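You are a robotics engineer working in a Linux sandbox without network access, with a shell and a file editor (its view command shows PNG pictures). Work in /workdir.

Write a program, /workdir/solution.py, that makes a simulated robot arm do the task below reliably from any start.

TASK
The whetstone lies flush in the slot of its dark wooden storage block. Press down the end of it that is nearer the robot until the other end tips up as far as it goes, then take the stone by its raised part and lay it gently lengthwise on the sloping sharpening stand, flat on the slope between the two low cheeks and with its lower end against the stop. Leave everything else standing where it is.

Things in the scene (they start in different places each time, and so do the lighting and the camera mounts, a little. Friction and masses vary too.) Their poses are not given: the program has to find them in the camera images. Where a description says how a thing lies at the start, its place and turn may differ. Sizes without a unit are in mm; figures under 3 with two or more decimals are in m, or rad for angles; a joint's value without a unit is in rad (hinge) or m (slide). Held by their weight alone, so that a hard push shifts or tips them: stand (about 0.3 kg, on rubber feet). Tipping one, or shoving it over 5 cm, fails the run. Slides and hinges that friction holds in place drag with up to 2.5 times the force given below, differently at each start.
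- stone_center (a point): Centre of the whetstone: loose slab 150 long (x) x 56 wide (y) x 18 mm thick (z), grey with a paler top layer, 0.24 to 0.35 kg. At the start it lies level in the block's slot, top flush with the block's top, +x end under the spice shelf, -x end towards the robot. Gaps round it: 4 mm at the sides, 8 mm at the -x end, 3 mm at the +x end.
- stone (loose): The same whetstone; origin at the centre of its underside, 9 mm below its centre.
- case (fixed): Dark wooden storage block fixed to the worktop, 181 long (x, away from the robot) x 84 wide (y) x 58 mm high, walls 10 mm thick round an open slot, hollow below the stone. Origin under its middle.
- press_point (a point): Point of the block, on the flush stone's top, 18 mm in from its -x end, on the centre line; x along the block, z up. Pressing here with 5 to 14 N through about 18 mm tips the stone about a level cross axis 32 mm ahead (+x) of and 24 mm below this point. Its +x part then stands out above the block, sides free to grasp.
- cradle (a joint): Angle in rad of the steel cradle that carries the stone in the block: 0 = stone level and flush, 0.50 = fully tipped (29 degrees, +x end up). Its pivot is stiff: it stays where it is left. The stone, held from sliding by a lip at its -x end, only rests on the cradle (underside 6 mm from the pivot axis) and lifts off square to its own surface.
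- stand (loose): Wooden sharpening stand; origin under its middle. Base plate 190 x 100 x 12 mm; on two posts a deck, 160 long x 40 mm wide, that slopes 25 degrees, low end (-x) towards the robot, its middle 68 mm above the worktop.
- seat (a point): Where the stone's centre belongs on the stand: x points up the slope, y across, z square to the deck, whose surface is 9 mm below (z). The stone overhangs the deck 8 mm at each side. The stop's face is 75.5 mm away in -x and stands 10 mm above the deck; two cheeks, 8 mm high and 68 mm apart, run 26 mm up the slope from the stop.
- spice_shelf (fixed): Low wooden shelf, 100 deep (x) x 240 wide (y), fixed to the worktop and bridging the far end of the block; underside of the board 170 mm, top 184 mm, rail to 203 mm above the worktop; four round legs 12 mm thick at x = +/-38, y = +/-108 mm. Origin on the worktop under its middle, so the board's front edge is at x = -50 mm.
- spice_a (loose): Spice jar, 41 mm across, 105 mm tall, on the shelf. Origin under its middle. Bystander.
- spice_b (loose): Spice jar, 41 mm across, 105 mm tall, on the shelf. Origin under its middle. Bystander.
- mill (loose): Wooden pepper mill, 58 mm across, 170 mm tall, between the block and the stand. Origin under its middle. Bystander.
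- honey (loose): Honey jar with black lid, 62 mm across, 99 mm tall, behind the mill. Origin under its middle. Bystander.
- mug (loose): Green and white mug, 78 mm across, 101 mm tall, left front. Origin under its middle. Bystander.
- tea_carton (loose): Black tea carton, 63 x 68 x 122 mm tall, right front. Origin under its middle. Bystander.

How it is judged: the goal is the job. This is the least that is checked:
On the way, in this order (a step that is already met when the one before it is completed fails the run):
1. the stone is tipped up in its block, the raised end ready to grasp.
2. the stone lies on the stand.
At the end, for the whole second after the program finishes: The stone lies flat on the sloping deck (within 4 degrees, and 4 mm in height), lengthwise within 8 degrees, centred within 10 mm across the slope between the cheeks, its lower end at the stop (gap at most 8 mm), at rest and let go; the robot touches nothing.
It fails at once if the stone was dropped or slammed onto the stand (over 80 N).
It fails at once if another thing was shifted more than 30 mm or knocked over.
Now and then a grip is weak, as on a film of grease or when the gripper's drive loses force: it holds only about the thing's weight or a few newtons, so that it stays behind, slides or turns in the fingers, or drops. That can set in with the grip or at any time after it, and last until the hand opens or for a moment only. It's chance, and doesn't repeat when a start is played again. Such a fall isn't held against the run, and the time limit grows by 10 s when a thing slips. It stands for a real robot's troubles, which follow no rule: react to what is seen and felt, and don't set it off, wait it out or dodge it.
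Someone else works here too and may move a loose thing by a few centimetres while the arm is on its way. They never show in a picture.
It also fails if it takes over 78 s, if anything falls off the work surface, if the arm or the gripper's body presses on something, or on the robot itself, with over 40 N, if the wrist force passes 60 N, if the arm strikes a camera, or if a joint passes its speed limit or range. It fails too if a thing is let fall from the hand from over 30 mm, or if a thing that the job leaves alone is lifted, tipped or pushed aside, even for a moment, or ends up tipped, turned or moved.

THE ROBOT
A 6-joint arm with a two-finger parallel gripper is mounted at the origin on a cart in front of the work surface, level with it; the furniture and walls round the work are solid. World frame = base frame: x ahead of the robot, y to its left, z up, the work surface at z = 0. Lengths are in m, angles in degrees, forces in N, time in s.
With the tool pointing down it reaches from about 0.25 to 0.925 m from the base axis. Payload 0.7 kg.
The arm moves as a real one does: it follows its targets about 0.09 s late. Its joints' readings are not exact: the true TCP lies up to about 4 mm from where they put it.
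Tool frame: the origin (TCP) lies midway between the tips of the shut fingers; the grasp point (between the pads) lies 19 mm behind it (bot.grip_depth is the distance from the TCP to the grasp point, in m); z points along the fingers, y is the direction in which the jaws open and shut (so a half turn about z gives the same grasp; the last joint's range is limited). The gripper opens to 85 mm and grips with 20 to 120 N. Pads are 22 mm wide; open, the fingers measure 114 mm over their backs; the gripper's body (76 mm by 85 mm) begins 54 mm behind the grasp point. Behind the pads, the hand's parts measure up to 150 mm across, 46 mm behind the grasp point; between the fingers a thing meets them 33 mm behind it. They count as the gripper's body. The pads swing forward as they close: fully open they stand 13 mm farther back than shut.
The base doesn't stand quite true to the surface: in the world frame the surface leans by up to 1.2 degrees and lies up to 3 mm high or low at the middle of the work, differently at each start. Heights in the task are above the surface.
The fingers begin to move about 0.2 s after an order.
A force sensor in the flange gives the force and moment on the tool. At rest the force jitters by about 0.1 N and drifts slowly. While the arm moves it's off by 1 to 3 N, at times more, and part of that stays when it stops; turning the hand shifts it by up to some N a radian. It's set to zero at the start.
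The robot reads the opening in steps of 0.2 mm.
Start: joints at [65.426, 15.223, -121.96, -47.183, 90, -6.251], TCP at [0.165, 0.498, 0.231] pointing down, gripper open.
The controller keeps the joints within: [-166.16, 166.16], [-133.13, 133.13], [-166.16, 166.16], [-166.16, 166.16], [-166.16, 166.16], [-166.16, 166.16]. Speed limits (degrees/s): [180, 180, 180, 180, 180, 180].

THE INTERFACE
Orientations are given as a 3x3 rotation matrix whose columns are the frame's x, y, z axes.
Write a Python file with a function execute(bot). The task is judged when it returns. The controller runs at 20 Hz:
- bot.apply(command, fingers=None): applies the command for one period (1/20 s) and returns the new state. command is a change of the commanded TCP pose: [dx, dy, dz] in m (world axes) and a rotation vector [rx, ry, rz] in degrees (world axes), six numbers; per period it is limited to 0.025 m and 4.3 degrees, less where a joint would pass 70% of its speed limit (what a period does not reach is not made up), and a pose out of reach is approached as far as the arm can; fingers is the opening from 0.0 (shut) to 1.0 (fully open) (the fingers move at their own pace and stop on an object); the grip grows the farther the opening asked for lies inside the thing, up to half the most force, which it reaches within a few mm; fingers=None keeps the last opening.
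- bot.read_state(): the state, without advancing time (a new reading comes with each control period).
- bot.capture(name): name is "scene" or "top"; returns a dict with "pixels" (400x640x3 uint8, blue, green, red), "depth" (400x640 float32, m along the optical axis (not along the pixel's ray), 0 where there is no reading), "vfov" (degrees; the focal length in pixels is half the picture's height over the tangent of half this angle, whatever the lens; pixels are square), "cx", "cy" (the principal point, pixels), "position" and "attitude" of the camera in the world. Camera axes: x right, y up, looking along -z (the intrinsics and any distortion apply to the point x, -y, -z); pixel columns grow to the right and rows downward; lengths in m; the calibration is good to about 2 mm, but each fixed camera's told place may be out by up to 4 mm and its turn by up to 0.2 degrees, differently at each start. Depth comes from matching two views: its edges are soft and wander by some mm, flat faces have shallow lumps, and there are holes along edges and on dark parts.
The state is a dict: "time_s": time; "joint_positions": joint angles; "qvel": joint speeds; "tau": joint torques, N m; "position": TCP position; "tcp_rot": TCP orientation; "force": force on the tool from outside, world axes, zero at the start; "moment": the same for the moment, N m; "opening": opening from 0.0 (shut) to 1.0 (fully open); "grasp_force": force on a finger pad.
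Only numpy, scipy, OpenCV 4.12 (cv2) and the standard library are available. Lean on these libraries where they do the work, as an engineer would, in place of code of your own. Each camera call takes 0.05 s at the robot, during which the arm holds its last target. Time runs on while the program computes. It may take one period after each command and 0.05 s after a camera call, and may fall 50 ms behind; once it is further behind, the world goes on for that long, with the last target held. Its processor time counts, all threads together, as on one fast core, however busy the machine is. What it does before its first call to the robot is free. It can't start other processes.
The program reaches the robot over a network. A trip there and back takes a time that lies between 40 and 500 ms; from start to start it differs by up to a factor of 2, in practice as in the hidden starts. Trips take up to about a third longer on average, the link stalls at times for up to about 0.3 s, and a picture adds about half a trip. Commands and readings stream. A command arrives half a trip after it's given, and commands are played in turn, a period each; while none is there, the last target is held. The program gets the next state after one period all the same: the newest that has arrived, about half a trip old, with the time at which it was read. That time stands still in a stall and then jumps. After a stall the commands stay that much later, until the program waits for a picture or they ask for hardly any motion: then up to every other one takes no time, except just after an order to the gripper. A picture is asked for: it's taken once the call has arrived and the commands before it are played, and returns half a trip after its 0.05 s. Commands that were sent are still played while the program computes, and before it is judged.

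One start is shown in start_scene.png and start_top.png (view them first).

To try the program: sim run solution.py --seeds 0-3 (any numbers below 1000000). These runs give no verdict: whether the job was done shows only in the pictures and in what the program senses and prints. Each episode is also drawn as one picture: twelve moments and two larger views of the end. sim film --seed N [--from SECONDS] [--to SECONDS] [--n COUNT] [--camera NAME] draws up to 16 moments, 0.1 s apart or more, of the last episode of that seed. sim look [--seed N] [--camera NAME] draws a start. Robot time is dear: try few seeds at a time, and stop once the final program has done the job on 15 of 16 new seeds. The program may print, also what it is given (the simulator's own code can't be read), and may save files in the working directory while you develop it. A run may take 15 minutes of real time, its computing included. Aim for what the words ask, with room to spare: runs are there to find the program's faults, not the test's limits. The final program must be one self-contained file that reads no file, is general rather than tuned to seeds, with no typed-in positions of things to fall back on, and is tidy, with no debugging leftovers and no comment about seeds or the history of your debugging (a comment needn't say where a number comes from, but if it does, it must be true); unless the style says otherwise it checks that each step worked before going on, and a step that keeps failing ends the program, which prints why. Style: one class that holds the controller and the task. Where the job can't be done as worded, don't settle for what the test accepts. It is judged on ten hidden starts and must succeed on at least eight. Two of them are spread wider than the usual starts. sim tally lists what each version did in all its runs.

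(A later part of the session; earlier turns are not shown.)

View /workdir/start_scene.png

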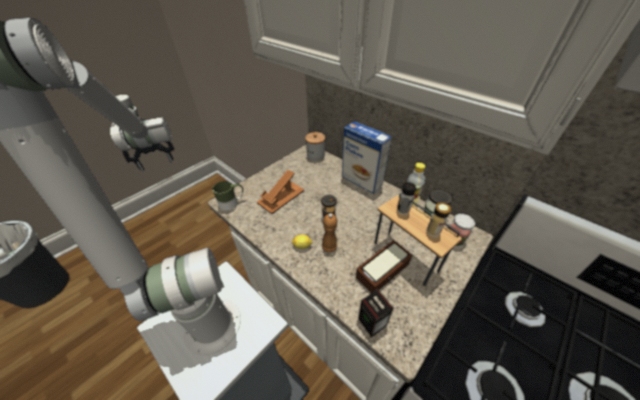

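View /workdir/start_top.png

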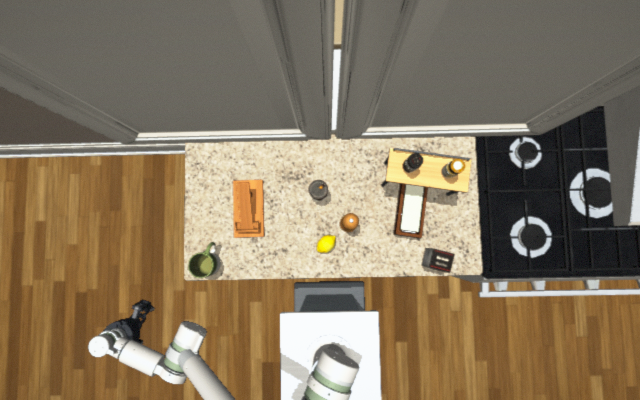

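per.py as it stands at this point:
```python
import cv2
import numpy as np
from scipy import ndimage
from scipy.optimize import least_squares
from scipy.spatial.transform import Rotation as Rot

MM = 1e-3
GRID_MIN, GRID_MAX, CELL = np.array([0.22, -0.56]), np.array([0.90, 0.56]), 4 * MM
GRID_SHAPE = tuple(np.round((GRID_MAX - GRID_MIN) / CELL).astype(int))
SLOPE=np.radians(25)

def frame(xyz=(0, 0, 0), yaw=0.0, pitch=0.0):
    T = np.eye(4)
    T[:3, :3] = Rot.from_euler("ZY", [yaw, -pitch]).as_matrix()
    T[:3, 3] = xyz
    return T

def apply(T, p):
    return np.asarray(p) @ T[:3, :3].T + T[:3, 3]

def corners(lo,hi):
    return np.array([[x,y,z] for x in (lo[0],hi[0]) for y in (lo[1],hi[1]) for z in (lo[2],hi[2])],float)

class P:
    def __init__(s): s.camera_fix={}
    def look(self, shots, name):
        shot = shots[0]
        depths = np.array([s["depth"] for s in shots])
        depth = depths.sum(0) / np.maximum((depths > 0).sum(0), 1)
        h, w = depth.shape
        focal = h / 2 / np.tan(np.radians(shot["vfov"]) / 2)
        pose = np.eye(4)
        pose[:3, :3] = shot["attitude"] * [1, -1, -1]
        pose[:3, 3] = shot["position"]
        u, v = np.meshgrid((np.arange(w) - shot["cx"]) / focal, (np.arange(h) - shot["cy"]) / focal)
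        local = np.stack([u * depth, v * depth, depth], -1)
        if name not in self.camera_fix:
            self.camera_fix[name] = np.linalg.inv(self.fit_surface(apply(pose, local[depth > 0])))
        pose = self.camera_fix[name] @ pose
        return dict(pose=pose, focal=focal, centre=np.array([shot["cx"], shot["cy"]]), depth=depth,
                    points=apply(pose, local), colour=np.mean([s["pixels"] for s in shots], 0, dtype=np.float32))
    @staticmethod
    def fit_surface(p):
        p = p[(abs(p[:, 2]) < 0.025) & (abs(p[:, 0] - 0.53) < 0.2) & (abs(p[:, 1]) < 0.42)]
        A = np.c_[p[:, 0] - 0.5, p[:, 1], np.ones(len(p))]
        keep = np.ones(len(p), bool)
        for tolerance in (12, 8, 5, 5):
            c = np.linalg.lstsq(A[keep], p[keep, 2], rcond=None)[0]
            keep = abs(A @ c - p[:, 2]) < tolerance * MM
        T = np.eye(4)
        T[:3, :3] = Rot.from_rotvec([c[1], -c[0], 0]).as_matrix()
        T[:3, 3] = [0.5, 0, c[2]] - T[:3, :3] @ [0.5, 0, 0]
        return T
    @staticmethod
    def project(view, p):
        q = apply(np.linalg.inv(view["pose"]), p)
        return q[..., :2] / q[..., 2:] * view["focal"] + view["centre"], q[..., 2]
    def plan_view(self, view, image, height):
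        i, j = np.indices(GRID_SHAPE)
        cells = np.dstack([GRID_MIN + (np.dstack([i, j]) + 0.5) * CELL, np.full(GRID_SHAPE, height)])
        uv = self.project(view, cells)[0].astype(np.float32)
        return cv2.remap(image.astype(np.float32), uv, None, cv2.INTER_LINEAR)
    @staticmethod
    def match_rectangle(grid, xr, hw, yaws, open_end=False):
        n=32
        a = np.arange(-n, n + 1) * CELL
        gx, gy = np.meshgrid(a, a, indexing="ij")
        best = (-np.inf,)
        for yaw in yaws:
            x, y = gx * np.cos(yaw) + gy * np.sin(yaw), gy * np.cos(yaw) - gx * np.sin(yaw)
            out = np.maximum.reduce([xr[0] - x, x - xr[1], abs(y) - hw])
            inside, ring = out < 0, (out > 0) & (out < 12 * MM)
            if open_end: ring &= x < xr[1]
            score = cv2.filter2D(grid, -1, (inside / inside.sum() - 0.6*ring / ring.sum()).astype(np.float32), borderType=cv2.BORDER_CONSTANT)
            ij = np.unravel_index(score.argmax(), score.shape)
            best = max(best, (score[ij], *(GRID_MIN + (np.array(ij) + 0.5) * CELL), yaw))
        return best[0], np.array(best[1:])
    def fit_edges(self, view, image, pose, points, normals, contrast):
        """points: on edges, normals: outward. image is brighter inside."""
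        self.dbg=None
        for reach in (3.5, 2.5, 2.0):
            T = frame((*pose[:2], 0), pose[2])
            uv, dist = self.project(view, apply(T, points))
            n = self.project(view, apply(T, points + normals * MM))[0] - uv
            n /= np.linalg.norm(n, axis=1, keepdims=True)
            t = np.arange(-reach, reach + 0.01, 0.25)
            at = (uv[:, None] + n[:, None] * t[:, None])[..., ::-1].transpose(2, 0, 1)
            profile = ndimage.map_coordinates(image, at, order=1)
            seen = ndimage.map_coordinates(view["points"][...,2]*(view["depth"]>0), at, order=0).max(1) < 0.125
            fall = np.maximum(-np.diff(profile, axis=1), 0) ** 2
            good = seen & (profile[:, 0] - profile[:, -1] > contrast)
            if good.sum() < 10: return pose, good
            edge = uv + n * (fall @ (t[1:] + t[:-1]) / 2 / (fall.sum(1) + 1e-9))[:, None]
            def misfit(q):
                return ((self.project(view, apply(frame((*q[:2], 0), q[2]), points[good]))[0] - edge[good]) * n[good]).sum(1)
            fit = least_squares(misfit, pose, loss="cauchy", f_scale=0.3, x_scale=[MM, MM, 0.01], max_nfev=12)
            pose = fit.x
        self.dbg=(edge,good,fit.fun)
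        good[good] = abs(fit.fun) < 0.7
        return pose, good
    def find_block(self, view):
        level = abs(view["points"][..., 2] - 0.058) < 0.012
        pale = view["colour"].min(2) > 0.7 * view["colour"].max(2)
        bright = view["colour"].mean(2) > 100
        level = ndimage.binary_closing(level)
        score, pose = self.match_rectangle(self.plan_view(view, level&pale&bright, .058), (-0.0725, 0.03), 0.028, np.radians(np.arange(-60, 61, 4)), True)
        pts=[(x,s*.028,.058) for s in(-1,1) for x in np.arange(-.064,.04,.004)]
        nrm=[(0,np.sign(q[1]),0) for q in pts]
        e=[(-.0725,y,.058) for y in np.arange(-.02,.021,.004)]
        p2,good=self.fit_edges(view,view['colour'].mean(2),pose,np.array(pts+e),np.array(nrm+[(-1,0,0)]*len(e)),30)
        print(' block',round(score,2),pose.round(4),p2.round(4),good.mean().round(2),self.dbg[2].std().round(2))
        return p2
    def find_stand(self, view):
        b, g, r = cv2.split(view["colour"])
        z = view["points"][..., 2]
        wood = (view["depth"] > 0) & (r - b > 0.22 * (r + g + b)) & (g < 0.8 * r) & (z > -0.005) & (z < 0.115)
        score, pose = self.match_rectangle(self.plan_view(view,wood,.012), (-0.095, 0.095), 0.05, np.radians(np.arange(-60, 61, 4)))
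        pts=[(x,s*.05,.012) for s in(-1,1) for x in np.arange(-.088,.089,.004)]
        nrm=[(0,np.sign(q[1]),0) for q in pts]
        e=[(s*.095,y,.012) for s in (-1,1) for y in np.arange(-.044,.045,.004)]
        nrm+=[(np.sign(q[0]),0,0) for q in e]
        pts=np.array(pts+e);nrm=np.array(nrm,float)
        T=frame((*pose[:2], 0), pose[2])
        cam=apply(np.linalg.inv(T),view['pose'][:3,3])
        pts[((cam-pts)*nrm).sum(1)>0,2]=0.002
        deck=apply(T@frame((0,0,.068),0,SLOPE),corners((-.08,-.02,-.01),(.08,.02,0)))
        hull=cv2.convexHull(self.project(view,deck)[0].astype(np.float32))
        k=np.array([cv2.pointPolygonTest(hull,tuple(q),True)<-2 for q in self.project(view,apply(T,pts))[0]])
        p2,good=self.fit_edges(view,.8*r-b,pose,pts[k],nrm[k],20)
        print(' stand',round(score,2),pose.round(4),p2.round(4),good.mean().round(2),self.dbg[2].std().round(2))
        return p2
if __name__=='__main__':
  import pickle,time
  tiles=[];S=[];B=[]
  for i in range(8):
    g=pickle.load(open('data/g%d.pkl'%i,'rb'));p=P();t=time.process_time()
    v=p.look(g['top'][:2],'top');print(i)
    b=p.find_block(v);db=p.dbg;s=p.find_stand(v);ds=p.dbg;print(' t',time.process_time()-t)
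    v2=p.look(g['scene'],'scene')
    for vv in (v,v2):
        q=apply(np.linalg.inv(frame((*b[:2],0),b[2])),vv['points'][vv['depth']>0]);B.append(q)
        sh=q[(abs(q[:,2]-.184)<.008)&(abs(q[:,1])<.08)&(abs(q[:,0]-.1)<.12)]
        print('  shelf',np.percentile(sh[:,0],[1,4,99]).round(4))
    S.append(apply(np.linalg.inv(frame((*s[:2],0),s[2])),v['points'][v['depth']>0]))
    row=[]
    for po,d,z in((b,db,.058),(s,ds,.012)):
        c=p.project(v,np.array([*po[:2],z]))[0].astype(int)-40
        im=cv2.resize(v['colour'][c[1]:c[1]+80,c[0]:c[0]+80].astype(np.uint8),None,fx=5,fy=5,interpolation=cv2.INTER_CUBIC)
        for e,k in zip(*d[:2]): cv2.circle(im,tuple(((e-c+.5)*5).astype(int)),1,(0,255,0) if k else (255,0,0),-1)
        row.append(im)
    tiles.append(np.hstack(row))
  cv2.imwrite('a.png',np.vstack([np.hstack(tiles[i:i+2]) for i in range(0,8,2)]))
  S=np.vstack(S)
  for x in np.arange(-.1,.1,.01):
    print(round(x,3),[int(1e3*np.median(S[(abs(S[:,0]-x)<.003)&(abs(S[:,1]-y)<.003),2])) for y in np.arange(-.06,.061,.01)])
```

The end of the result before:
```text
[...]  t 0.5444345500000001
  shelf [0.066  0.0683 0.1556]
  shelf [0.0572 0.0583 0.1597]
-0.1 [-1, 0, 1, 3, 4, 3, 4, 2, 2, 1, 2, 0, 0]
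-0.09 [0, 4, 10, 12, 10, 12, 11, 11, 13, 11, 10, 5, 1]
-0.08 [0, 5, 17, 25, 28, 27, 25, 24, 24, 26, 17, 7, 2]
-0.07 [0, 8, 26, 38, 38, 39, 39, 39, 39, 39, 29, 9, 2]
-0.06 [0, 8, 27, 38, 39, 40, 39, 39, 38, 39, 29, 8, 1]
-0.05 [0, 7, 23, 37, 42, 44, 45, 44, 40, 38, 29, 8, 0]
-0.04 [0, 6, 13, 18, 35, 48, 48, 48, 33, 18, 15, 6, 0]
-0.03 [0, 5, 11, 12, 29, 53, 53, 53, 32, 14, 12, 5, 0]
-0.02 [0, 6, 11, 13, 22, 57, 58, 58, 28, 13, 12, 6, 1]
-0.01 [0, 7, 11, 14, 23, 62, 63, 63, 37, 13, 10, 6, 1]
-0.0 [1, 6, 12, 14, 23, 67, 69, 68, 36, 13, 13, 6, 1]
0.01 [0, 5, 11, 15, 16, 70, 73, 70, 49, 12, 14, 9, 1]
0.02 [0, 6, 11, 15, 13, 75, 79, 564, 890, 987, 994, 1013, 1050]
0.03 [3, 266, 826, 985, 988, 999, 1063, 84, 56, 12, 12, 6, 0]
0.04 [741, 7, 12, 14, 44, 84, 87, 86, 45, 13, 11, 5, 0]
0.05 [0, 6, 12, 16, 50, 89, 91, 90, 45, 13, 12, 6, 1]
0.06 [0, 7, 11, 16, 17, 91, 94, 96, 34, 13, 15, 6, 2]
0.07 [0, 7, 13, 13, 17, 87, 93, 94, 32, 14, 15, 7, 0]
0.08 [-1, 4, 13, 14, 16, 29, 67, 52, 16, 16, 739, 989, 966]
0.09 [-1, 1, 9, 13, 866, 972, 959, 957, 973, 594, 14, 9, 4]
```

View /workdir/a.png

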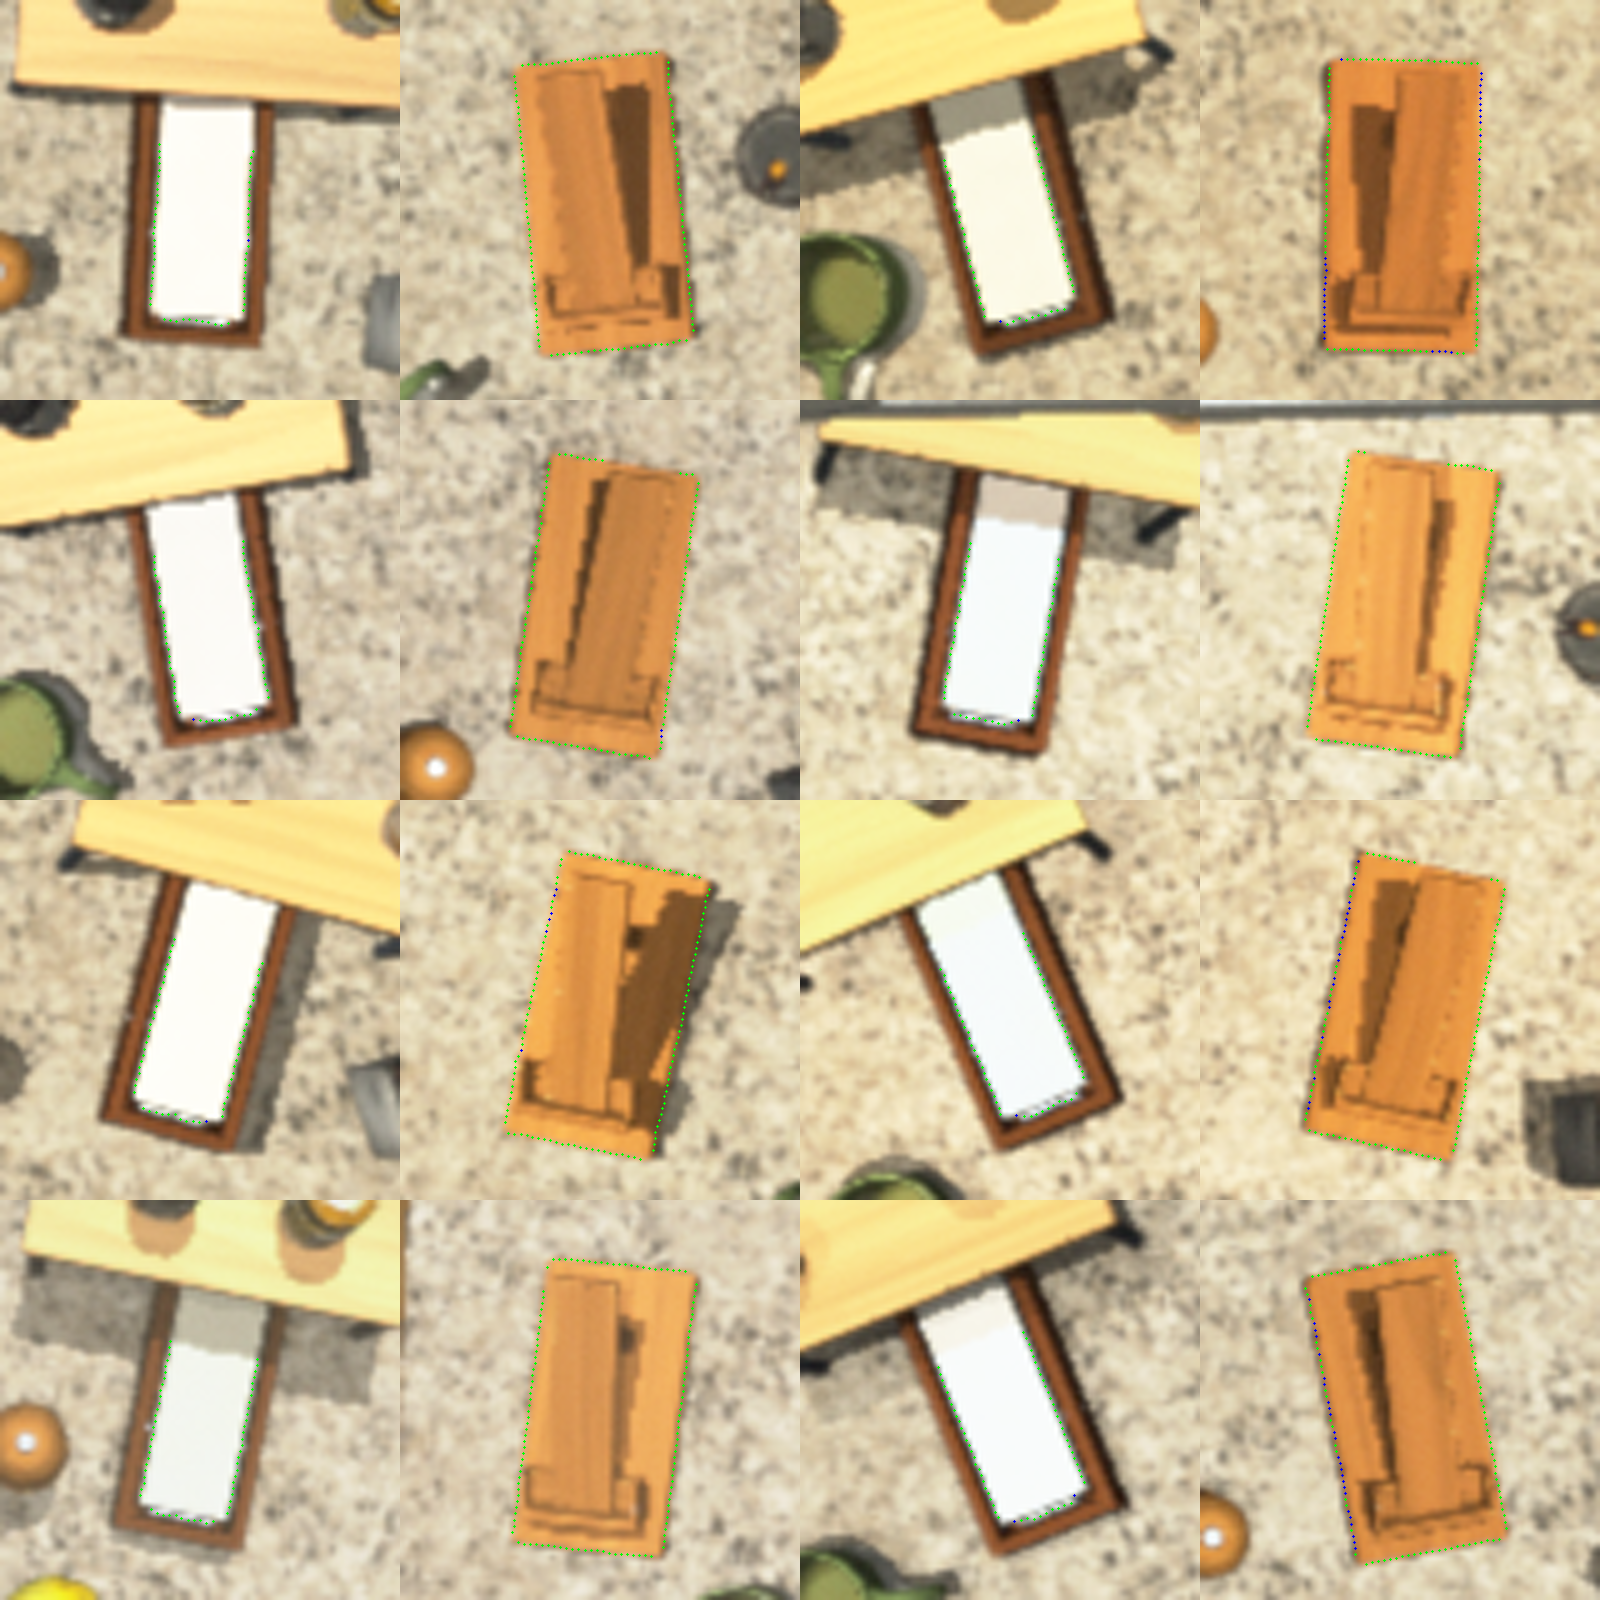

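```bash
cd /workdir; sed -i 's/loss="cauchy", f_scale=0.3/loss="huber", f_scale=0.6/; s/sum(1)>0,2\]=0.002/sum(1)>0,2]=0.007/' per.py; python3 per.py | grep -E "stand|block"
python3 - <<'E'
s=open('per.py').read();s=s[:s.index("if __name__")]
s+='''
import pickle,os
FLIP=np.diag([1.,-1,-1,1])
class X(P):
    def __init__(s,bot):
        P.__init__(s);s.bot=bot;s.state=bot.read_state();s.log=[];s.tag='';s.shots={}
    def snap(s,tag):
        s.shots[tag]={n:s.bot.capture(n) for n in('top','scene')}
    def step(s,T,fingers=None):
        A,B=s.W@s.cmd,s.W@T
        s.state=s.bot.apply(np.r_[B[:3,3]-A[:3,3],Rot.from_matrix(B[:3,:3]@A[:3,:3].T).as_rotvec(degrees=True)],fingers)
        s.cmd=T;s.log.append((s.tag,T.copy(),s.tcp(),dict(s.state)))
    def tcp(s):
        T=np.eye(4);T[:3,:3]=s.state['tcp_rot'];T[:3,3]=s.state['position']
        return np.linalg.inv(s.W)@T@FLIP
    def wait(s,t,f=None):
        for _ in range(round(t*20)): s.step(s.cmd,f)
    def move(s,*goals,speed=.25,fingers=None):
        v=lambda T:np.r_[T[:3,3],Rot.from_matrix(T[:3,:3]).as_euler('ZYX')]
        path=[v(s.cmd)]
        for g in goals:
            a,b=path[-1],v(g);n=int(20*max(np.linalg.norm((b-a)[:3])/speed,np.linalg.norm((b-a)[3:])/1.0))+1
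            path+=list(np.linspace(a,b,n+1)[1:])
        path=np.array([path[0]]*3+path+[path[-1]]*3)
        for q in ndimage.uniform_filter1d(path,7,axis=0,mode='nearest')[1:]:
            T=np.eye(4);T[:3,3]=q[:3];T[:3,:3]=Rot.from_euler('ZYX',q[3:]).as_matrix();s.step(T,fingers)
    def probe(s,d,dist,speed,lim):
        s.wait(.4);f0=s.state['force'].copy();T0=s.cmd.copy();x=0
        while x<dist and np.linalg.norm(s.state['force']-f0)<lim:
            x+=speed/20;T=T0.copy();T[:3,3]+=d*x;s.step(T)
        s.wait(.5)
    def run(s):
        v=s.look([s.bot.capture('top') for _ in range(2)],'top')
        s.W=np.linalg.inv(s.camera_fix['top']);s.cmd=s.tcp()
        b=s.find_block(v);st=s.find_stand(v);s.B=B=frame((*b[:2],0),b[2]);s.S=S=frame((*st[:2],0),st[2])
        s.tag='go'
        up=s.cmd.copy();up[2,3]=.26
        s.move(up,frame((.36,.25,.26),.5),B@frame((-.057,0,.26)),B@frame((-.057,0,.075)),fingers=0)
        s.tag='press';s.probe(-B[:3,2],.05,.012,22);s.snap('pressed')
        z=s.cmd[2,3]+.007
        s.tag='up';s.move(B@frame((-.057,0,z)))
        s.tag='y+';s.probe(B[:3,1],.03,.012,4)
        s.tag='c';s.move(B@frame((-.057,0,z)))
        s.tag='y-';s.probe(-B[:3,1],.03,.012,4);
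        ys=[apply(np.linalg.inv(B),[l[2][:3,3] for l in s.log if l[0]==t][-1])[1] for t in('y+','y-')];dy=np.mean(ys)
        s.tag='c2';s.move(B@frame((-.057,dy,z)))
        s.tag='x-';s.probe(-B[:3,0],.03,.012,4)
        off=np.array([apply(np.linalg.inv(B),s.tcp()[:3,3])[0]+.0695,dy,0]);print(ys,off)
        O=frame(B[:3,:3]@off);B=O@B;S=O@S;s.B2=B;s.S2=S
        s.tag='out';s.move(B@frame((-.057,0,z)));s.move(B@frame((-.057,0,.10)))
        hold=frame((.04,0,-.0137))
        G=B@frame((-.00775,0,.05915),0,.5)@hold
        s.tag='pre';s.move(G@frame((0,0,.05)),fingers=.9);s.wait(.5);s.snap('pre')
        s.tag='in';s.move(G,speed=.06);s.wait(.4)
        s.tag='close';s.wait(1.5,.4)
        s.tag='lift';L=lambda x,z:frame(B[:3,:3]@[x,0,z])@G
        s.move(L(.002,.054),speed=.05);s.wait(.6);s.snap('lift')
        s.tag='carry';seat=S@frame((0,0,.068),0,SLOPE)@frame((0,0,.009))
        H=seat@frame((.012,0,.025))@hold
        hi=frame((-.06,0,.26-H[2,3]))@H
        s.move(L(-.025,.075),L(-.025,.19),hi,speed=.2);s.wait(.5);s.snap('hi')
        s.move(frame(S[:3,:3]@[-.07,0,.05])@H);s.wait(.5);s.snap('hover')
        s.move(H);s.wait(.4);s.snap('hover2')
        s.tag='down';s.probe(-seat[:3,2],.04,.01,4)
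        s.tag='rise';s.move(s.cmd@frame((0,0,.003)))
        s.tag='slide';s.probe(-seat[:3,0],.026,.006,2.5)
        s.tag='down2';s.probe(-seat[:3,2],.01,.005,3)
        s.tag='open';s.wait(1,.9)
        s.tag='away';s.move(s.cmd@frame((0,0,.08)),frame((-.15,0,.15))@s.cmd);s.wait(.3);s.snap('end')
def execute(bot):
    x=X(bot)
    try:x.run()
    finally:
        x.bot=None;pickle.dump(x.__dict__,open('/workdir/data/e%d.pkl'%len([f for f in os.listdir('/workdir/data') if f[0]=='e']),'wb'))
'''
open('exp.py','w').write(s)
E
sim run exp.py --seeds 0; ls pics
```

```text
 block 0.93 [ 0.45  -0.182  0.   ] [ 0.4466 -0.182  -0.0647] 1.0 0.19
 stand 0.92 [0.494  0.262  0.1396] [0.4961 0.2613 0.1111] 1.0 0.08
 block 0.9 [0.462  0.318  0.2094] [0.4579 0.3186 0.2468] 0.98 0.17
 stand 0.92 [ 0.502  -0.262  -0.0698] [ 0.5021 -0.2606 -0.0474] 1.0 0.09
 block 0.88 [0.442  0.19   0.2094] [0.4432 0.1891 0.1559] 0.97 0.23
 stand 0.93 [ 0.514  -0.21   -0.1396] [ 0.5142 -0.2105 -0.1674] 1.0 0.1
 block 0.89 [ 0.57   -0.202  -0.1396] [ 0.5679 -0.2027 -0.212 ] 0.98 0.19
 stand 0.92 [ 0.578   0.186  -0.1396] [ 0.5779  0.1849 -0.169 ] 1.0 0.07
 block 0.88 [ 0.466  -0.23   -0.3491] [ 0.4612 -0.2278 -0.2975] 0.98 0.2
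 stand 0.91 [ 0.502   0.326  -0.2094] [ 0.5005  0.3288 -0.2259] 1.0 0.1
 block 0.89 [0.47   0.274  0.3491] [0.4665 0.2739 0.3939] 0.98 0.2
 stand 0.93 [ 0.482  -0.246  -0.2094] [ 0.4814 -0.2459 -0.2288] 1.0 0.11
 block 0.88 [ 0.47   -0.15   -0.1396] [ 0.4688 -0.1511 -0.1753] 1.0 0.14
 stand 0.93 [ 0.482   0.334  -0.0698] [ 0.4818  0.3351 -0.0837] 1.0 0.1
 block 0.9 [0.458  0.302  0.3491] [0.4534 0.3016 0.3761] 0.97 0.21
 stand 0.92 [ 0.458  -0.21    0.1396] [ 0.4598 -0.2092  0.1633] 1.0 0.09
seed 0: stopped at 19.25 s: the force at the wrist passed 60 N (19.25 s, 0.19 s of it while the program computed)
  peaks (forces smoothed over 0.04 s; joint_speed as a share of its limit): {'wrist_N': 60.76, 'joint_speed': 0.36}
  printed:
     block 0.92 [ 0.45  -0.182  0.   ] [ 0.4465 -0.182  -0.0648] 1.0 0.19
     stand 0.92 [0.494  0.262  0.1396] [0.4961 0.2613 0.1114] 1.0 0.08
    [np.float64(0.03074823034374506), np.float64(-0.030105847381875744)] [-0.00968416  0.00032119  0.        ]
seed 0 drawn, picture: /workdir/pics/film_9_0.png
1 run
film_9_0.png
```

```bash
cd /workdir; cat > lg.py <<'E'
import pickle,sys,numpy as np
from per import *
np.set_printoptions(suppress=True,linewidth=200,precision=1)
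d=pickle.load(open('data/e%s.pkl'%sys.argv[1],'rb'));Bi=np.linalg.inv(d[sys.argv[2]])
for i,(tag,c,t,s) in enumerate(d['log']):
    if tag in sys.argv[4:] and i%int(sys.argv[3])==0:
        R=Bi[:3,:3]
        print(tag,'%.2f'%s['time_s'],(Bi@c)[:3,3]*1e3,(Bi@t)[:3,3]*1e3,'F',R@s['force'],'M',R@s['moment']*1e3,'%.1f %.1f'%(s['opening']*85,s['grasp_force']))
E
ls data; python3 lg.py 0 B 2 press up y+ y- x-;python3 lg.py 0 B 5 go
```

View /workdir/pics/film_9_0.png

```text
e0.pkl
g0.pkl
g1.pkl
g2.pkl
g3.pkl
g4.pkl
g5.pkl
g6.pkl
g7.pkl
press 4.95 [-57.   0.  75.] [-54.4  -2.5  86.3] F [ 6.6 -6.  -0.8] M [-224.7 -205.2  -78.1] 0.0 0.0
press 5.04 [-57.   0.  75.] [-54.6  -2.5  79.6] F [ 6.5 -6.9 -0.3] M [-212.4 -239.6  -77.1] 0.0 0.0
press 5.15 [-57.   0.  75.] [-55.2  -2.1  78. ] F [ 5.4 -6.5 -0.1] M [-215.8 -199.9  -75.5] 0.0 0.0
press 5.25 [-57.   0.  75.] [-55.7  -2.   77.9] F [ 5.8 -7.5  0.5] M [-235.6 -207.5  -76.2] 0.0 0.0
press 5.36 [-57.    0.   73.8] [-56.4  -1.6  77.1] F [ 6.  -6.   0.5] M [-219. -204.  -73.] 0.0 0.0
press 5.45 [-57.    0.   72.6] [-56.6  -1.   76.4] F [ 6.1 -6.6  0.5] M [-223.9 -213.2  -76.5] 0.0 0.0
press 5.55 [-57.    0.   71.4] [-56.6  -0.5  75.2] F [ 6.4 -6.1  0.9] M [-211.6 -217.   -70.5] 0.0 0.0
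press 5.65 [-57.    0.   70.2] [-56.8  -0.   73.5] F [ 5.5 -6.2  0.4] M [-222.6 -196.9  -79.5] 0.0 0.0
press 5.76 [-57.   0.  69.] [-56.9   0.2  72. ] F [ 6.4 -6.3  0.2] M [-212.  -216.8  -78.8] 0.0 0.0
press 5.86 [-57.    0.   67.8] [-56.9   0.3  70.8] F [ 6.5 -5.8  0.1] M [-208.8 -234.6  -79.1] 0.0 0.0
press 5.94 [-57.    0.   66.6] [-56.9   0.3  69.8] F [ 6.7 -6.4 -0.1] M [-226.8 -226.2  -88.3] 0.0 0.0
press 6.05 [-57.    0.   65.4] [-56.9   0.3  68.5] F [ 5.9 -6.   0.2] M [-204.9 -205.9  -69.4] 0.0 0.0
press 6.16 [-57.    0.   64.2] [-56.9   0.3  67.2] F [ 6.  -5.6 -0. ] M [-204.6 -210.9  -73.8] 0.0 0.0
press 6.25 [-57.   0.  63.] [-56.9   0.3  66.1] F [ 6.  -6.3 -0. ] M [-224.5 -218.5  -77.8] 0.0 0.0
press 6.35 [-57.    0.   61.8] [-56.9   0.3  64.9] F [ 6.3 -5.7  0.6] M [-201.8 -216.8  -72.8] 0.0 0.0
press 6.46 [-57.    0.   60.6] [-56.9   0.3  63.6] F [ 6.  -6.1  0.1] M [-207.3 -195.6  -76.3] 0.0 0.0
press 6.56 [-57.    0.   59.4] [-56.6   0.1  62.8] F [ 2.2 -5.8  9.8] M [  9.6 418.6 -49.1] 0.0 4.9
press 6.64 [-57.    0.   58.2] [-56.1  -0.3  62.6] F [ 1.8 -4.9 14.8] M [ 32.4 626.4 -32.5] 0.0 7.1
press 6.75 [-57.   0.  57.] [-55.8  -0.5  61.9] F [ 0.2 -4.6 18.4] M [  7.7 816.7 -32.4] 0.0 9.1
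press 6.85 [-57.    0.   55.8] [-55.8  -0.7  61. ] F [-1.  -5.3 20.3] M [ -77.6 1058.8  -37.8] 0.0 10.2
press 6.96 [-57.    0.   55.2] [-56.   -0.8  59.8] F [-3.5 -6.1 22.1] M [-185.3 1373.3  -50.5] -0.0 11.2
press 7.04 [-57.    0.   55.2] [-56.3  -0.9  58.7] F [-4.5 -6.6 22.7] M [-263.9 1626.8  -57.9] -0.0 11.8
press 7.14 [-57.    0.   55.2] [-56.8  -0.8  57.6] F [-5.7 -6.8 23. ] M [-415.6 1854.   -58.5] -0.0 11.9
press 7.25 [-57.    0.   55.2] [-56.9  -0.8  57.4] F [-5.6 -7.2 21.9] M [-463.6 1863.2  -69.3] -0.0 11.8
press 7.35 [-57.    0.   55.2] [-56.9  -0.8  57.4] F [-5.3 -6.7 22.3] M [-461.8 1859.1  -67.3] -0.0 11.8
up 7.92 [-57.    0.   56.2] [-56.9  -0.8  57.4] F [-5.3 -7.1 22.2] M [-471.3 1862.9  -74.9] -0.0 11.8
up 8.02 [-57.    0.   58.2] [-56.9  -0.8  57.4] F [-5.3 -7.3 22.3] M [-480.2 1851.7  -67.2] -0.0 11.8
up 8.12 [-57.    0.   60.2] [-56.9  -0.8  57.4] F [-4.3 -7.6 21.5] M [-557.3 1628.7  -81.3] -0.0 11.4
up 8.22 [-57.    0.   62.2] [-57.6  -0.2  57.8] F [ 5.8 -7.1  6.7] M [-415.5 -259.   -78.8] -0.0 2.8
y+ 8.32 [-57.    0.   62.2] [-58.8   0.8  58. ] F [ 6.1 -7.5  0.5] M [-225.4 -210.6  -88.7] -0.0 0.0
y+ 8.43 [-57.    0.   62.2] [-59.    1.1  60. ] F [ 6.  -6.5  0.1] M [-226.6 -205.2  -66.7] 0.0 0.0
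y+ 8.52 [-57.    0.   62.2] [-58.7   1.1  61.2] F [ 6.2 -6.  -0.5] M [-225.3 -219.8  -77.6] 0.0 0.0
y+ 8.61 [-57.    0.   62.2] [-58.7   1.1  61.6] F [ 6.3 -6.4 -0.8] M [-231.8 -214.1  -79.4] 0.0 0.0
y+ 8.72 [-57.    1.2  62.2] [-58.1   0.9  62. ] F [ 6.4 -6.3 -0.1] M [-213.5 -216.   -74.7] 0.0 0.0
y+ 8.82 [-57.    2.4  62.2] [-57.6   0.7  62.3] F [ 5.8 -5.8 -1.1] M [-218.6 -209.3  -72.5] 0.0 0.0
y+ 8.92 [-57.    3.6  62.2] [-57.2   1.4  62.4] F [ 5.7 -6.3 -0.2] M [-226.8 -206.9  -73.7] 0.0 0.0
y+ 9.03 [-57.    4.8  62.2] [-56.7   2.6  62.5] F [ 5.4 -7.  -0.1] M [-246.2 -177.1  -74.9] 0.0 0.0
y+ 9.11 [-57.    6.   62.2] [-56.4   3.4  62.5] F [ 5.2 -7.  -0.6] M [-248.9 -185.9  -74.8] 0.0 0.0
y+ 9.22 [-57.    7.2  62.2] [-55.5   4.2  62.9] F [ 5.6 -7.1 -0.2] M [-234.5 -195.1  -68.7] 0.0 0.0
y+ 9.32 [-57.    8.4  62.2] [-55.3   5.3  63.1] F [ 6.1 -6.3 -0.1] M [-206.2 -210.4  -71.9] 0.0 0.0
y+ 9.41 [-57.    9.6  62.2] [-55.9   6.7  63. ] F [ 5.6 -6.5  0. ] M [-232.3 -193.1  -72.6] 0.0 0.0
y+ 9.53 [-57.   10.8  62.2] [-56.3   8.3  62.9] F [ 6.6 -6.6 -0.8] M [-246.2 -218.6  -88. ] 0.0 0.0
y+ 9.62 [-57.   12.   62.2] [-56.5   9.5  62.9] F [ 6.6 -6.5  0.2] M [-241.5 -208.7  -66. ] 0.0 0.0
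y+ 9.72 [-57.   13.2  62.2] [-56.6  10.4  62.9] F [ 5.8 -7.3 -0.6] M [-260.7 -205.7  -77.6] 0.0 0.0
y+ 9.82 [-57.   14.4  62.2] [-56.7  11.6  63. ] F [ 6.6 -6.8 -0.2] M [-238.4 -221.   -85.1] 0.0 0.0
y+ 9.93 [-57.   15.6  62.2] [-56.7  12.9  63. ] F [ 6.4 -6.8  0.3] M [-247.8 -210.   -78.5] 0.0 0.0
y+ 10.03 [-57.   16.8  62.2] [-56.7  14.2  63. ] F [ 5.4 -6.4 -1.1] M [-241.3 -180.4  -78. ] 0.0 0.0
y+ 10.11 [-57.   18.   62.2] [-56.7  15.2  63.1] F [ 5.9 -6.1  0.4] M [-204.5 -203.3  -78.8] 0.0 0.0
y+ 10.21 [-57.   19.2  62.2] [-56.7  16.4  63.1] F [ 5.8 -6.4 -0.5] M [-233.  -198.3  -91.2] 0.0 0.0
y+ 10.32 [-57.   20.4  62.2] [-56.7  17.7  63.2] F [ 6.3 -6.6  0.2] M [-224.9 -220.   -68.9] 0.0 0.0
y+ 10.42 [-57.   21.6  62.2] [-56.7  18.8  63.2] F [ 6.  -6.4  0.3] M [-227.7 -207.6  -78.9] 0.0 0.0
y+ 10.53 [-57.   22.8  62.2] [-56.7  20.1  63.2] F [ 5.8 -6.5 -0.2] M [-225.6 -187.8  -71. ] 0.0 0.0
y+ 10.61 [-57.   24.   62.2] [-56.6  21.1  63.3] F [ 6.3 -6.9 -0.2] M [-228.9 -220.   -82. ] 0.0 0.0
y+ 10.71 [-57.   25.2  62.2] [-56.6  22.3  63.3] F [ 6.3 -6.8  0.3] M [-230.4 -209.3  -71.5] 0.0 0.0
y+ 10.82 [-57.   26.4  62.2] [-56.6  23.7  63.4] F [ 5.9 -7.2  0.2] M [-228.1 -207.1  -79.7] 0.0 0.0
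y+ 10.93 [-57.   27.6  62.2] [-56.6  24.9  63.4] F [ 6.  -6.7 -0.7] M [-232.6 -195.5  -67.8] 0.0 0.0
y+ 11.01 [-57.   28.8  62.2] [-56.6  25.9  63.5] F [ 6.3 -6.5 -0.8] M [-236.3 -209.7  -73.9] 0.0 0.0
y+ 11.12 [-57.   30.   62.2] [-56.6  27.3  63.3] F [ 5.6 -7.1 -0.6] M [-243.4 -194.3  -74.9] 0.0 0.0
y+ 11.22 [-57.   30.6  62.2] [-56.8  28.5  63. ] F [ 5.1 -6.3 -1.6] M [-247.9 -198.   -70.5] 0.0 0.0
y+ 11.32 [-57.   30.6  62.2] [-56.7  29.6  62.9] F [ 5.3 -7.7  0. ] M [-344.8 -183.1  -71.4] -0.0 0.4
y+ 11.43 [-57.   30.6  62.2] [-56.7  30.6  62.9] F [ 6.  -7.7  0.4] M [-399.6 -191.1  -70.5] -0.0 0.6
y+ 11.51 [-57.   30.6  62.2] [-56.7  30.7  62.9] F [ 5.8 -7.6  0.9] M [-441.2 -165.   -62.1] -0.0 0.8
y+ 11.61 [-57.   30.6  62.2] [-56.7  30.7  62.9] F [ 5.6 -7.7  1.4] M [-440.5 -167.2  -71.6] -0.0 1.0
y- 12.22 [-57.   -0.   62.2] [-58.1   8.5  61.5] F [ 5.9 -6.5  0.4] M [-233.1 -194.4  -66.4] 0.0 0.0
y- 12.31 [-57.   -0.   62.2] [-57.8   2.4  61.6] F [ 6.2 -6.  -0.1] M [-239.1 -208.9  -64.7] 0.0 0.0
y- 12.42 [-57.   -0.   62.2] [-57.7   1.   61.6] F [ 5.3 -5.6 -0.2] M [-200.5 -193.4  -71.7] 0.0 0.0
y- 12.52 [-57.   -0.   62.2] [-57.6   0.9  61.6] F [ 6.3 -5.4 -0.3] M [-201.3 -213.5  -85.9] 0.0 0.0
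y- 12.62 [-57.   -1.2  62.2] [-57.5   0.8  61.6] F [ 6.1 -5.5 -0. ] M [-190.5 -208.3  -79.3] 0.0 0.0
y- 12.72 [-57.   -2.4  62.2] [-57.4   0.7  61.6] F [ 6.1 -4.9  0.1] M [-173.9 -215.6  -72.7] 0.0 0.0
y- 12.82 [-57.   -3.6  62.2] [-57.3  -0.3  61.7] F [ 6.6 -5.4 -0.2] M [-189.3 -227.5  -70.4] 0.0 0.0
y- 12.91 [-57.   -4.8  62.2] [-57.1  -1.5  62.1] F [ 6.1 -6.1 -0.3] M [-207.1 -207.7  -76. ] 0.0 0.0
y- 13.02 [-57.   -6.   62.2] [-57.   -3.   62.4] F [ 7.  -6.3 -0.4] M [-217.5 -217.   -79.2] 0.0 0.0
y- 13.11 [-57.   -7.2  62.2] [-57.   -4.2  62.6] F [ 6.4 -5.2 -0.3] M [-196.  -198.6  -72.3] 0.0 0.0
y- 13.22 [-57.   -8.4  62.2] [-56.9  -5.6  62.7] F [ 5.9 -6.2 -0.2] M [-210.9 -213.8  -75.1] 0.0 0.0
y- 13.32 [-57.   -9.6  62.2] [-56.9  -6.7  62.7] F [ 5.9 -6.6 -0.2] M [-223.9 -180.1  -72.2] 0.0 0.0
y- 13.42 [-57.  -10.8  62.2] [-56.9  -7.9  62.7] F [ 5.3 -5.1 -0. ] M [-180.8 -184.5  -74.8] 0.0 0.0
y- 13.52 [-57.  -12.   62.2] [-56.9  -9.1  62.7] F [ 5.2 -4.7  0.2] M [-187.5 -193.6  -60. ] 0.0 0.0
y- 13.61 [-57.  -13.2  62.2] [-56.9 -10.2  62.7] F [ 6.1 -5.6 -0.2] M [-202.4 -206.9  -73.7] 0.0 0.0
y- 13.72 [-57.  -14.4  62.2] [-56.9 -11.6  62.7] F [ 5.9 -5.8 -0.6] M [-203.3 -227.   -76.7] 0.0 0.0
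y- 13.82 [-57.  -15.6  62.2] [-56.9 -12.7  62.7] F [ 6.3 -6.  -0.3] M [-202.  -215.1  -78.6] 0.0 0.0
y- 13.91 [-57.  -16.8  62.2] [-56.9 -13.8  62.7] F [ 5.7 -5.4  0.4] M [-178.3 -195.   -63.6] 0.0 0.0
y- 14.03 [-57.  -18.   62.2] [-56.9 -15.2  62.7] F [ 5.6 -5.4 -0.3] M [-195.8 -194.4  -80.7] 0.0 0.0
y- 14.12 [-57.  -19.2  62.2] [-56.9 -16.4  62.7] F [ 6.1 -5.7  0.2] M [-190.7 -187.9  -76.6] 0.0 0.0
y- 14.22 [-57.  -20.4  62.2] [-56.9 -17.6  62.7] F [ 5.9 -5.8 -0.1] M [-200.2 -194.8  -72.2] 0.0 0.0
y- 14.32 [-57.  -21.6  62.2] [-56.9 -18.8  62.7] F [ 5.6 -5.5  0.2] M [-212.  -208.1  -63.3] 0.0 0.0
y- 14.41 [-57.  -22.8  62.2] [-56.9 -19.9  62.7] F [ 6.5 -6.1 -0. ] M [-225.  -215.7  -81.9] 0.0 0.0
y- 14.53 [-57.  -24.   62.2] [-56.9 -21.2  62.7] F [ 6.  -5.7  0.4] M [-218.8 -201.8  -74.9] 0.0 0.0
y- 14.62 [-57.  -25.2  62.2] [-56.9 -22.4  62.7] F [ 6.  -6.4 -0.7] M [-217.1 -208.9  -76. ] 0.0 0.0
y- 14.72 [-57.  -26.4  62.2] [-56.9 -23.5  62.7] F [ 5.8 -3.7  1.6] M [ 184.1 -166.4  -68.1] -0.0 1.0
y- 14.81 [-57.  -27.6  62.2] [-56.8 -24.4  62.8] F [ 6.4 -3.4  2.3] M [ 157.4 -196.8  -72.6] -0.0 1.0
y- 14.93 [-57.  -28.8  62.2] [-56.8 -25.9  62.8] F [ 6.5 -3.9  1.8] M [ 226.9 -209.8  -81.1] -0.0 1.3
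y- 15.01 [-57.  -30.   62.2] [-56.8 -26.9  62.8] F [ 5.6 -3.   2.8] M [ 310.  -194.6  -83.8] -0.0 1.5
y- 15.12 [-57.  -30.6  62.2] [-56.8 -28.2  62.8] F [ 5.2 -1.9  4.3] M [ 485.3 -177.4  -75.1] -0.0 2.0
y- 15.20 [-57.  -30.6  62.2] [-56.8 -29.1  62.8] F [ 5.8 -1.9  5.2] M [ 629.3 -192.6  -75. ] -0.0 2.4
y- 15.32 [-57.  -30.6  62.2] [-56.8 -30.   62.8] F [ 6.2 -1.4  5.5] M [ 706.9 -202.2  -72.7] -0.0 2.7
y- 15.42 [-57.  -30.6  62.2] [-56.8 -30.1  62.8] F [ 5.6 -1.1  5.5] M [ 749.  -208.   -81.4] -0.0 2.8
y- 15.52 [-57.  -30.6  62.2] [-56.8 -30.1  62.8] F [ 5.9 -1.3  5.5] M [ 744.9 -212.5  -80.5] -0.0 2.8
x- 16.12 [-57.    0.3  62.2] [-56.5  -8.   63.3] F [ 6.5 -6.1  0.3] M [-197.7 -196.8  -66.8] 0.0 0.0
x- 16.22 [-57.    0.3  62.2] [-56.5  -1.2  63.3] F [ 5.9 -6.   0.2] M [-164.9 -193.4  -61.4] 0.0 0.0
x- 16.32 [-57.    0.3  62.2] [-56.4   0.1  63.4] F [ 5.5 -6.5  0.4] M [-221.6 -188.6  -69.5] 0.0 0.0
x- 16.40 [-57.    0.3  62.2] [-56.4   0.2  63.4] F [ 5.2 -6.8  0.1] M [-223.5 -181.7  -61.3] 0.0 0.0
x- 16.52 [-58.2   0.3  62.2] [-56.5   0.3  63.4] F [ 5.8 -6.2  0.2] M [-218.7 -194.   -70.5] 0.0 0.0
x- 16.62 [-59.4   0.3  62.2] [-56.6   0.4  63.4] F [ 5.9 -6.6 -0. ] M [-227.7 -205.9  -82.4] 0.0 0.0
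x- 16.72 [-60.6   0.3  62.2] [-57.4   0.8  63.5] F [ 5.7 -5.6 -0.5] M [-220.5 -192.6  -68.8] 0.0 0.0
x- 16.82 [-61.8   0.3  62.2] [-58.5   1.4  63.6] F [ 6.6 -6.2 -0.6] M [-236.4 -208.   -81.5] 0.0 0.0
x- 16.92 [-63.    0.3  62.2] [-59.4   1.9  63.5] F [ 6.8 -6.8 -0.4] M [-233.3 -232.9  -92.3] 0.0 0.0
x- 17.00 [-64.2   0.3  62.2] [-60.4   2.3  63.2] F [ 6.7 -6.9 -0.1] M [-241.5 -226.3  -93.9] 0.0 0.0
x- 17.12 [-65.4   0.3  62.2] [-62.1   1.9  62.9] F [ 6.6 -5.8  0.7] M [-222.6 -221.9  -80.3] 0.0 0.0
x- 17.22 [-66.6   0.3  62.2] [-63.6   1.4  62.8] F [ 6.4 -6.1 -0.6] M [-203.5 -217.   -76.9] 0.0 0.0
x- 17.32 [-67.8   0.3  62.2] [-65.1   1.   62.8] F [ 6.2 -6.3 -0.7] M [-225.8 -219.   -65.4] 0.0 0.0
x- 17.43 [-69.    0.3  62.2] [-66.4   0.8  62.7] F [ 6.3 -6.6 -0.6] M [-237.7 -220.1  -70.1] 0.0 0.0
x- 17.52 [-70.2   0.3  62.2] [-67.5   0.7  62.7] F [ 6.3 -6.6 -1.2] M [-268.7 -214.8  -73.2] 0.0 0.0
x- 17.62 [-71.4   0.3  62.2] [-68.8   0.6  62.7] F [ 6.  -6.  -1.5] M [-231.5 -197.3  -72.8] 0.0 0.0
x- 17.72 [-72.6   0.3  62.2] [-69.9   0.6  62.7] F [ 5.4 -5.1 -0.7] M [-203.1 -203.6  -76.8] 0.0 0.0
x- 17.82 [-73.8   0.3  62.2] [-71.1   0.6  62.7] F [ 6.  -5.8 -0.1] M [-195.2 -207.4  -74.6] 0.0 0.0
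x- 17.90 [-75.    0.3  62.2] [-72.1   0.6  62.7] F [ 7.1 -5.3 -0.8] M [-203.2 -353.3  -87. ] 0.0 0.3
x- 18.02 [-76.2   0.3  62.2] [-73.1   0.5  63. ] F [ 7.5 -5.9  0.9] M [-216.7 -440.5  -91.6] 0.0 0.6
x- 18.12 [-77.4   0.3  62.2] [-74.4   0.5  63. ] F [ 8.2 -5.7  1.3] M [-203.1 -498.5  -86.7] 0.0 0.7
x- 18.21 [-78.6   0.3  62.2] [-75.4   0.5  63. ] F [ 7.4 -6.3  0.9] M [-218.8 -534.1  -86.5] 0.0 0.9
x- 18.32 [-79.8   0.3  62.2] [-76.6   0.5  63. ] F [ 8.9 -6.9  1.9] M [-247.4 -618.5  -76.8] -0.0 1.1
x- 18.43 [-79.8   0.3  62.2] [-77.9   0.5  63. ] F [ 8.7 -6.4  3.1] M [-234.4 -692.6  -88.5] -0.0 1.3
x- 18.52 [-79.8   0.3  62.2] [-78.9   0.5  63. ] F [ 9.6 -6.5  3.5] M [-227.5 -794.8  -95.7] -0.0 1.6
x- 18.62 [-79.8   0.3  62.2] [-79.2   0.5  63. ] F [10.  -6.2  4. ] M [-172.  -883.8 -100. ] -0.0 1.7
x- 18.72 [-79.8   0.3  62.2] [-79.2   0.5  63. ] F [10.1 -6.   3.9] M [-185.2 -875.2  -86.8] -0.0 1.7
x- 18.82 [-79.8   0.3  62.2] [-79.2   0.5  63. ] F [10.1 -5.9  3.8] M [-175.2 -882.2  -98.8] -0.0 1.7
go 0.64 [-325.4  663.1  228.4] [-325.4  663.1  226.8] F [-0.2 -0.1  0.2] M [5.9 5.2 3.8] 85.0 0.0
go 0.90 [-318.5  655.2  250.5] [-326.   661.6  227.5] F [-0.4 -0.2 -1.8] M [ 6.7  2.4 -3. ] 85.0 0.0
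go 1.14 [-284.8  617.4  260. ] [-317.4  653.4  253. ] F [-0.7  1.1 -0.7] M [ 6.5 57.1 -3.3] 57.5 0.0
go 1.40 [-244.2  571.7  260. ] [-279.   613.4  263.2] F [ 0.4  2.6 -1.1] M [ 33.1 -21.9 -13.4] 17.4 0.0
go 1.66 [-203.6  526.   260. ] [-236.6  566.   263.1] F [1.9 0.2 0.6] M [ -7.7 -42.  -12.4] 0.0 0.0
go 1.90 [-163.1  480.3  260. ] [-197.2  521.7  263.1] F [ 3.4 -1.3 -0.1] M [-42.6 -95.7 -11.5] 0.0 0.0
go 2.16 [-125.2  433.3  260. ] [-155.1  474.3  263.1] F [ 2.6 -1.  -1.1] M [ -41.8 -139.4  -25.8] 0.0 0.0
go 2.41 [-107.8  376.8  260. ] [-119.4  425.9  262.9] F [ 5.5 -1.8 -0.6] M [ -65.4 -144.5  -33.6] 0.0 0.0
go 2.66 [-99.6 316.  260. ] [-104.6  368.   262.8] F [ 4.7 -2.2 -0.2] M [ -96.7 -133.   -42.3] 0.0 0.0
go 2.91 [-91.4 255.3 260. ] [-95.7 307.2 263.7] F [ 6.1 -4.  -0.6] M [-115.6 -181.1  -49.6] 0.0 0.0
go 3.15 [-83.2 194.5 260. ] [-87.4 248.1 264. ] F [ 5.9 -2.8 -1. ] M [-117.9 -176.   -49.7] 0.0 0.0
go 3.40 [-75.  133.7 260. ] [-79.7 186.9 264.2] F [ 4.6 -4.8  0.8] M [-127.6 -172.5  -53.9] 0.0 0.0
go 3.66 [-66.8  72.9 260. ] [-74.9 124.7 263.2] F [ 5.  -5.4 -1.2] M [-172.6 -200.5  -63. ] 0.0 0.0
go 3.90 [-59.3  17.4 254.7] [-67.2  66.4 263.1] F [ 6.3 -5.9 -2. ] M [-178.5 -190.7  -66.8] 0.0 0.0
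go 4.15 [-57.    0.  210.7] [-59.   13.8 255.7] F [ 5.9 -6.6 -0.3] M [-198.5 -170.1  -79.6] 0.0 0.0
go 4.39 [-57.   0. 149.] [-53.9  -1.4 212.2] F [ 4.9 -4.9  0. ] M [-197.9 -193.4  -65.6] 0.0 0.0
go 4.65 [-57.    0.   92.6] [-53.5  -2.3 147.5] F [ 7.2 -6.2 -0.3] M [-214.5 -202.6  -82.5] 0.0 0.0
```

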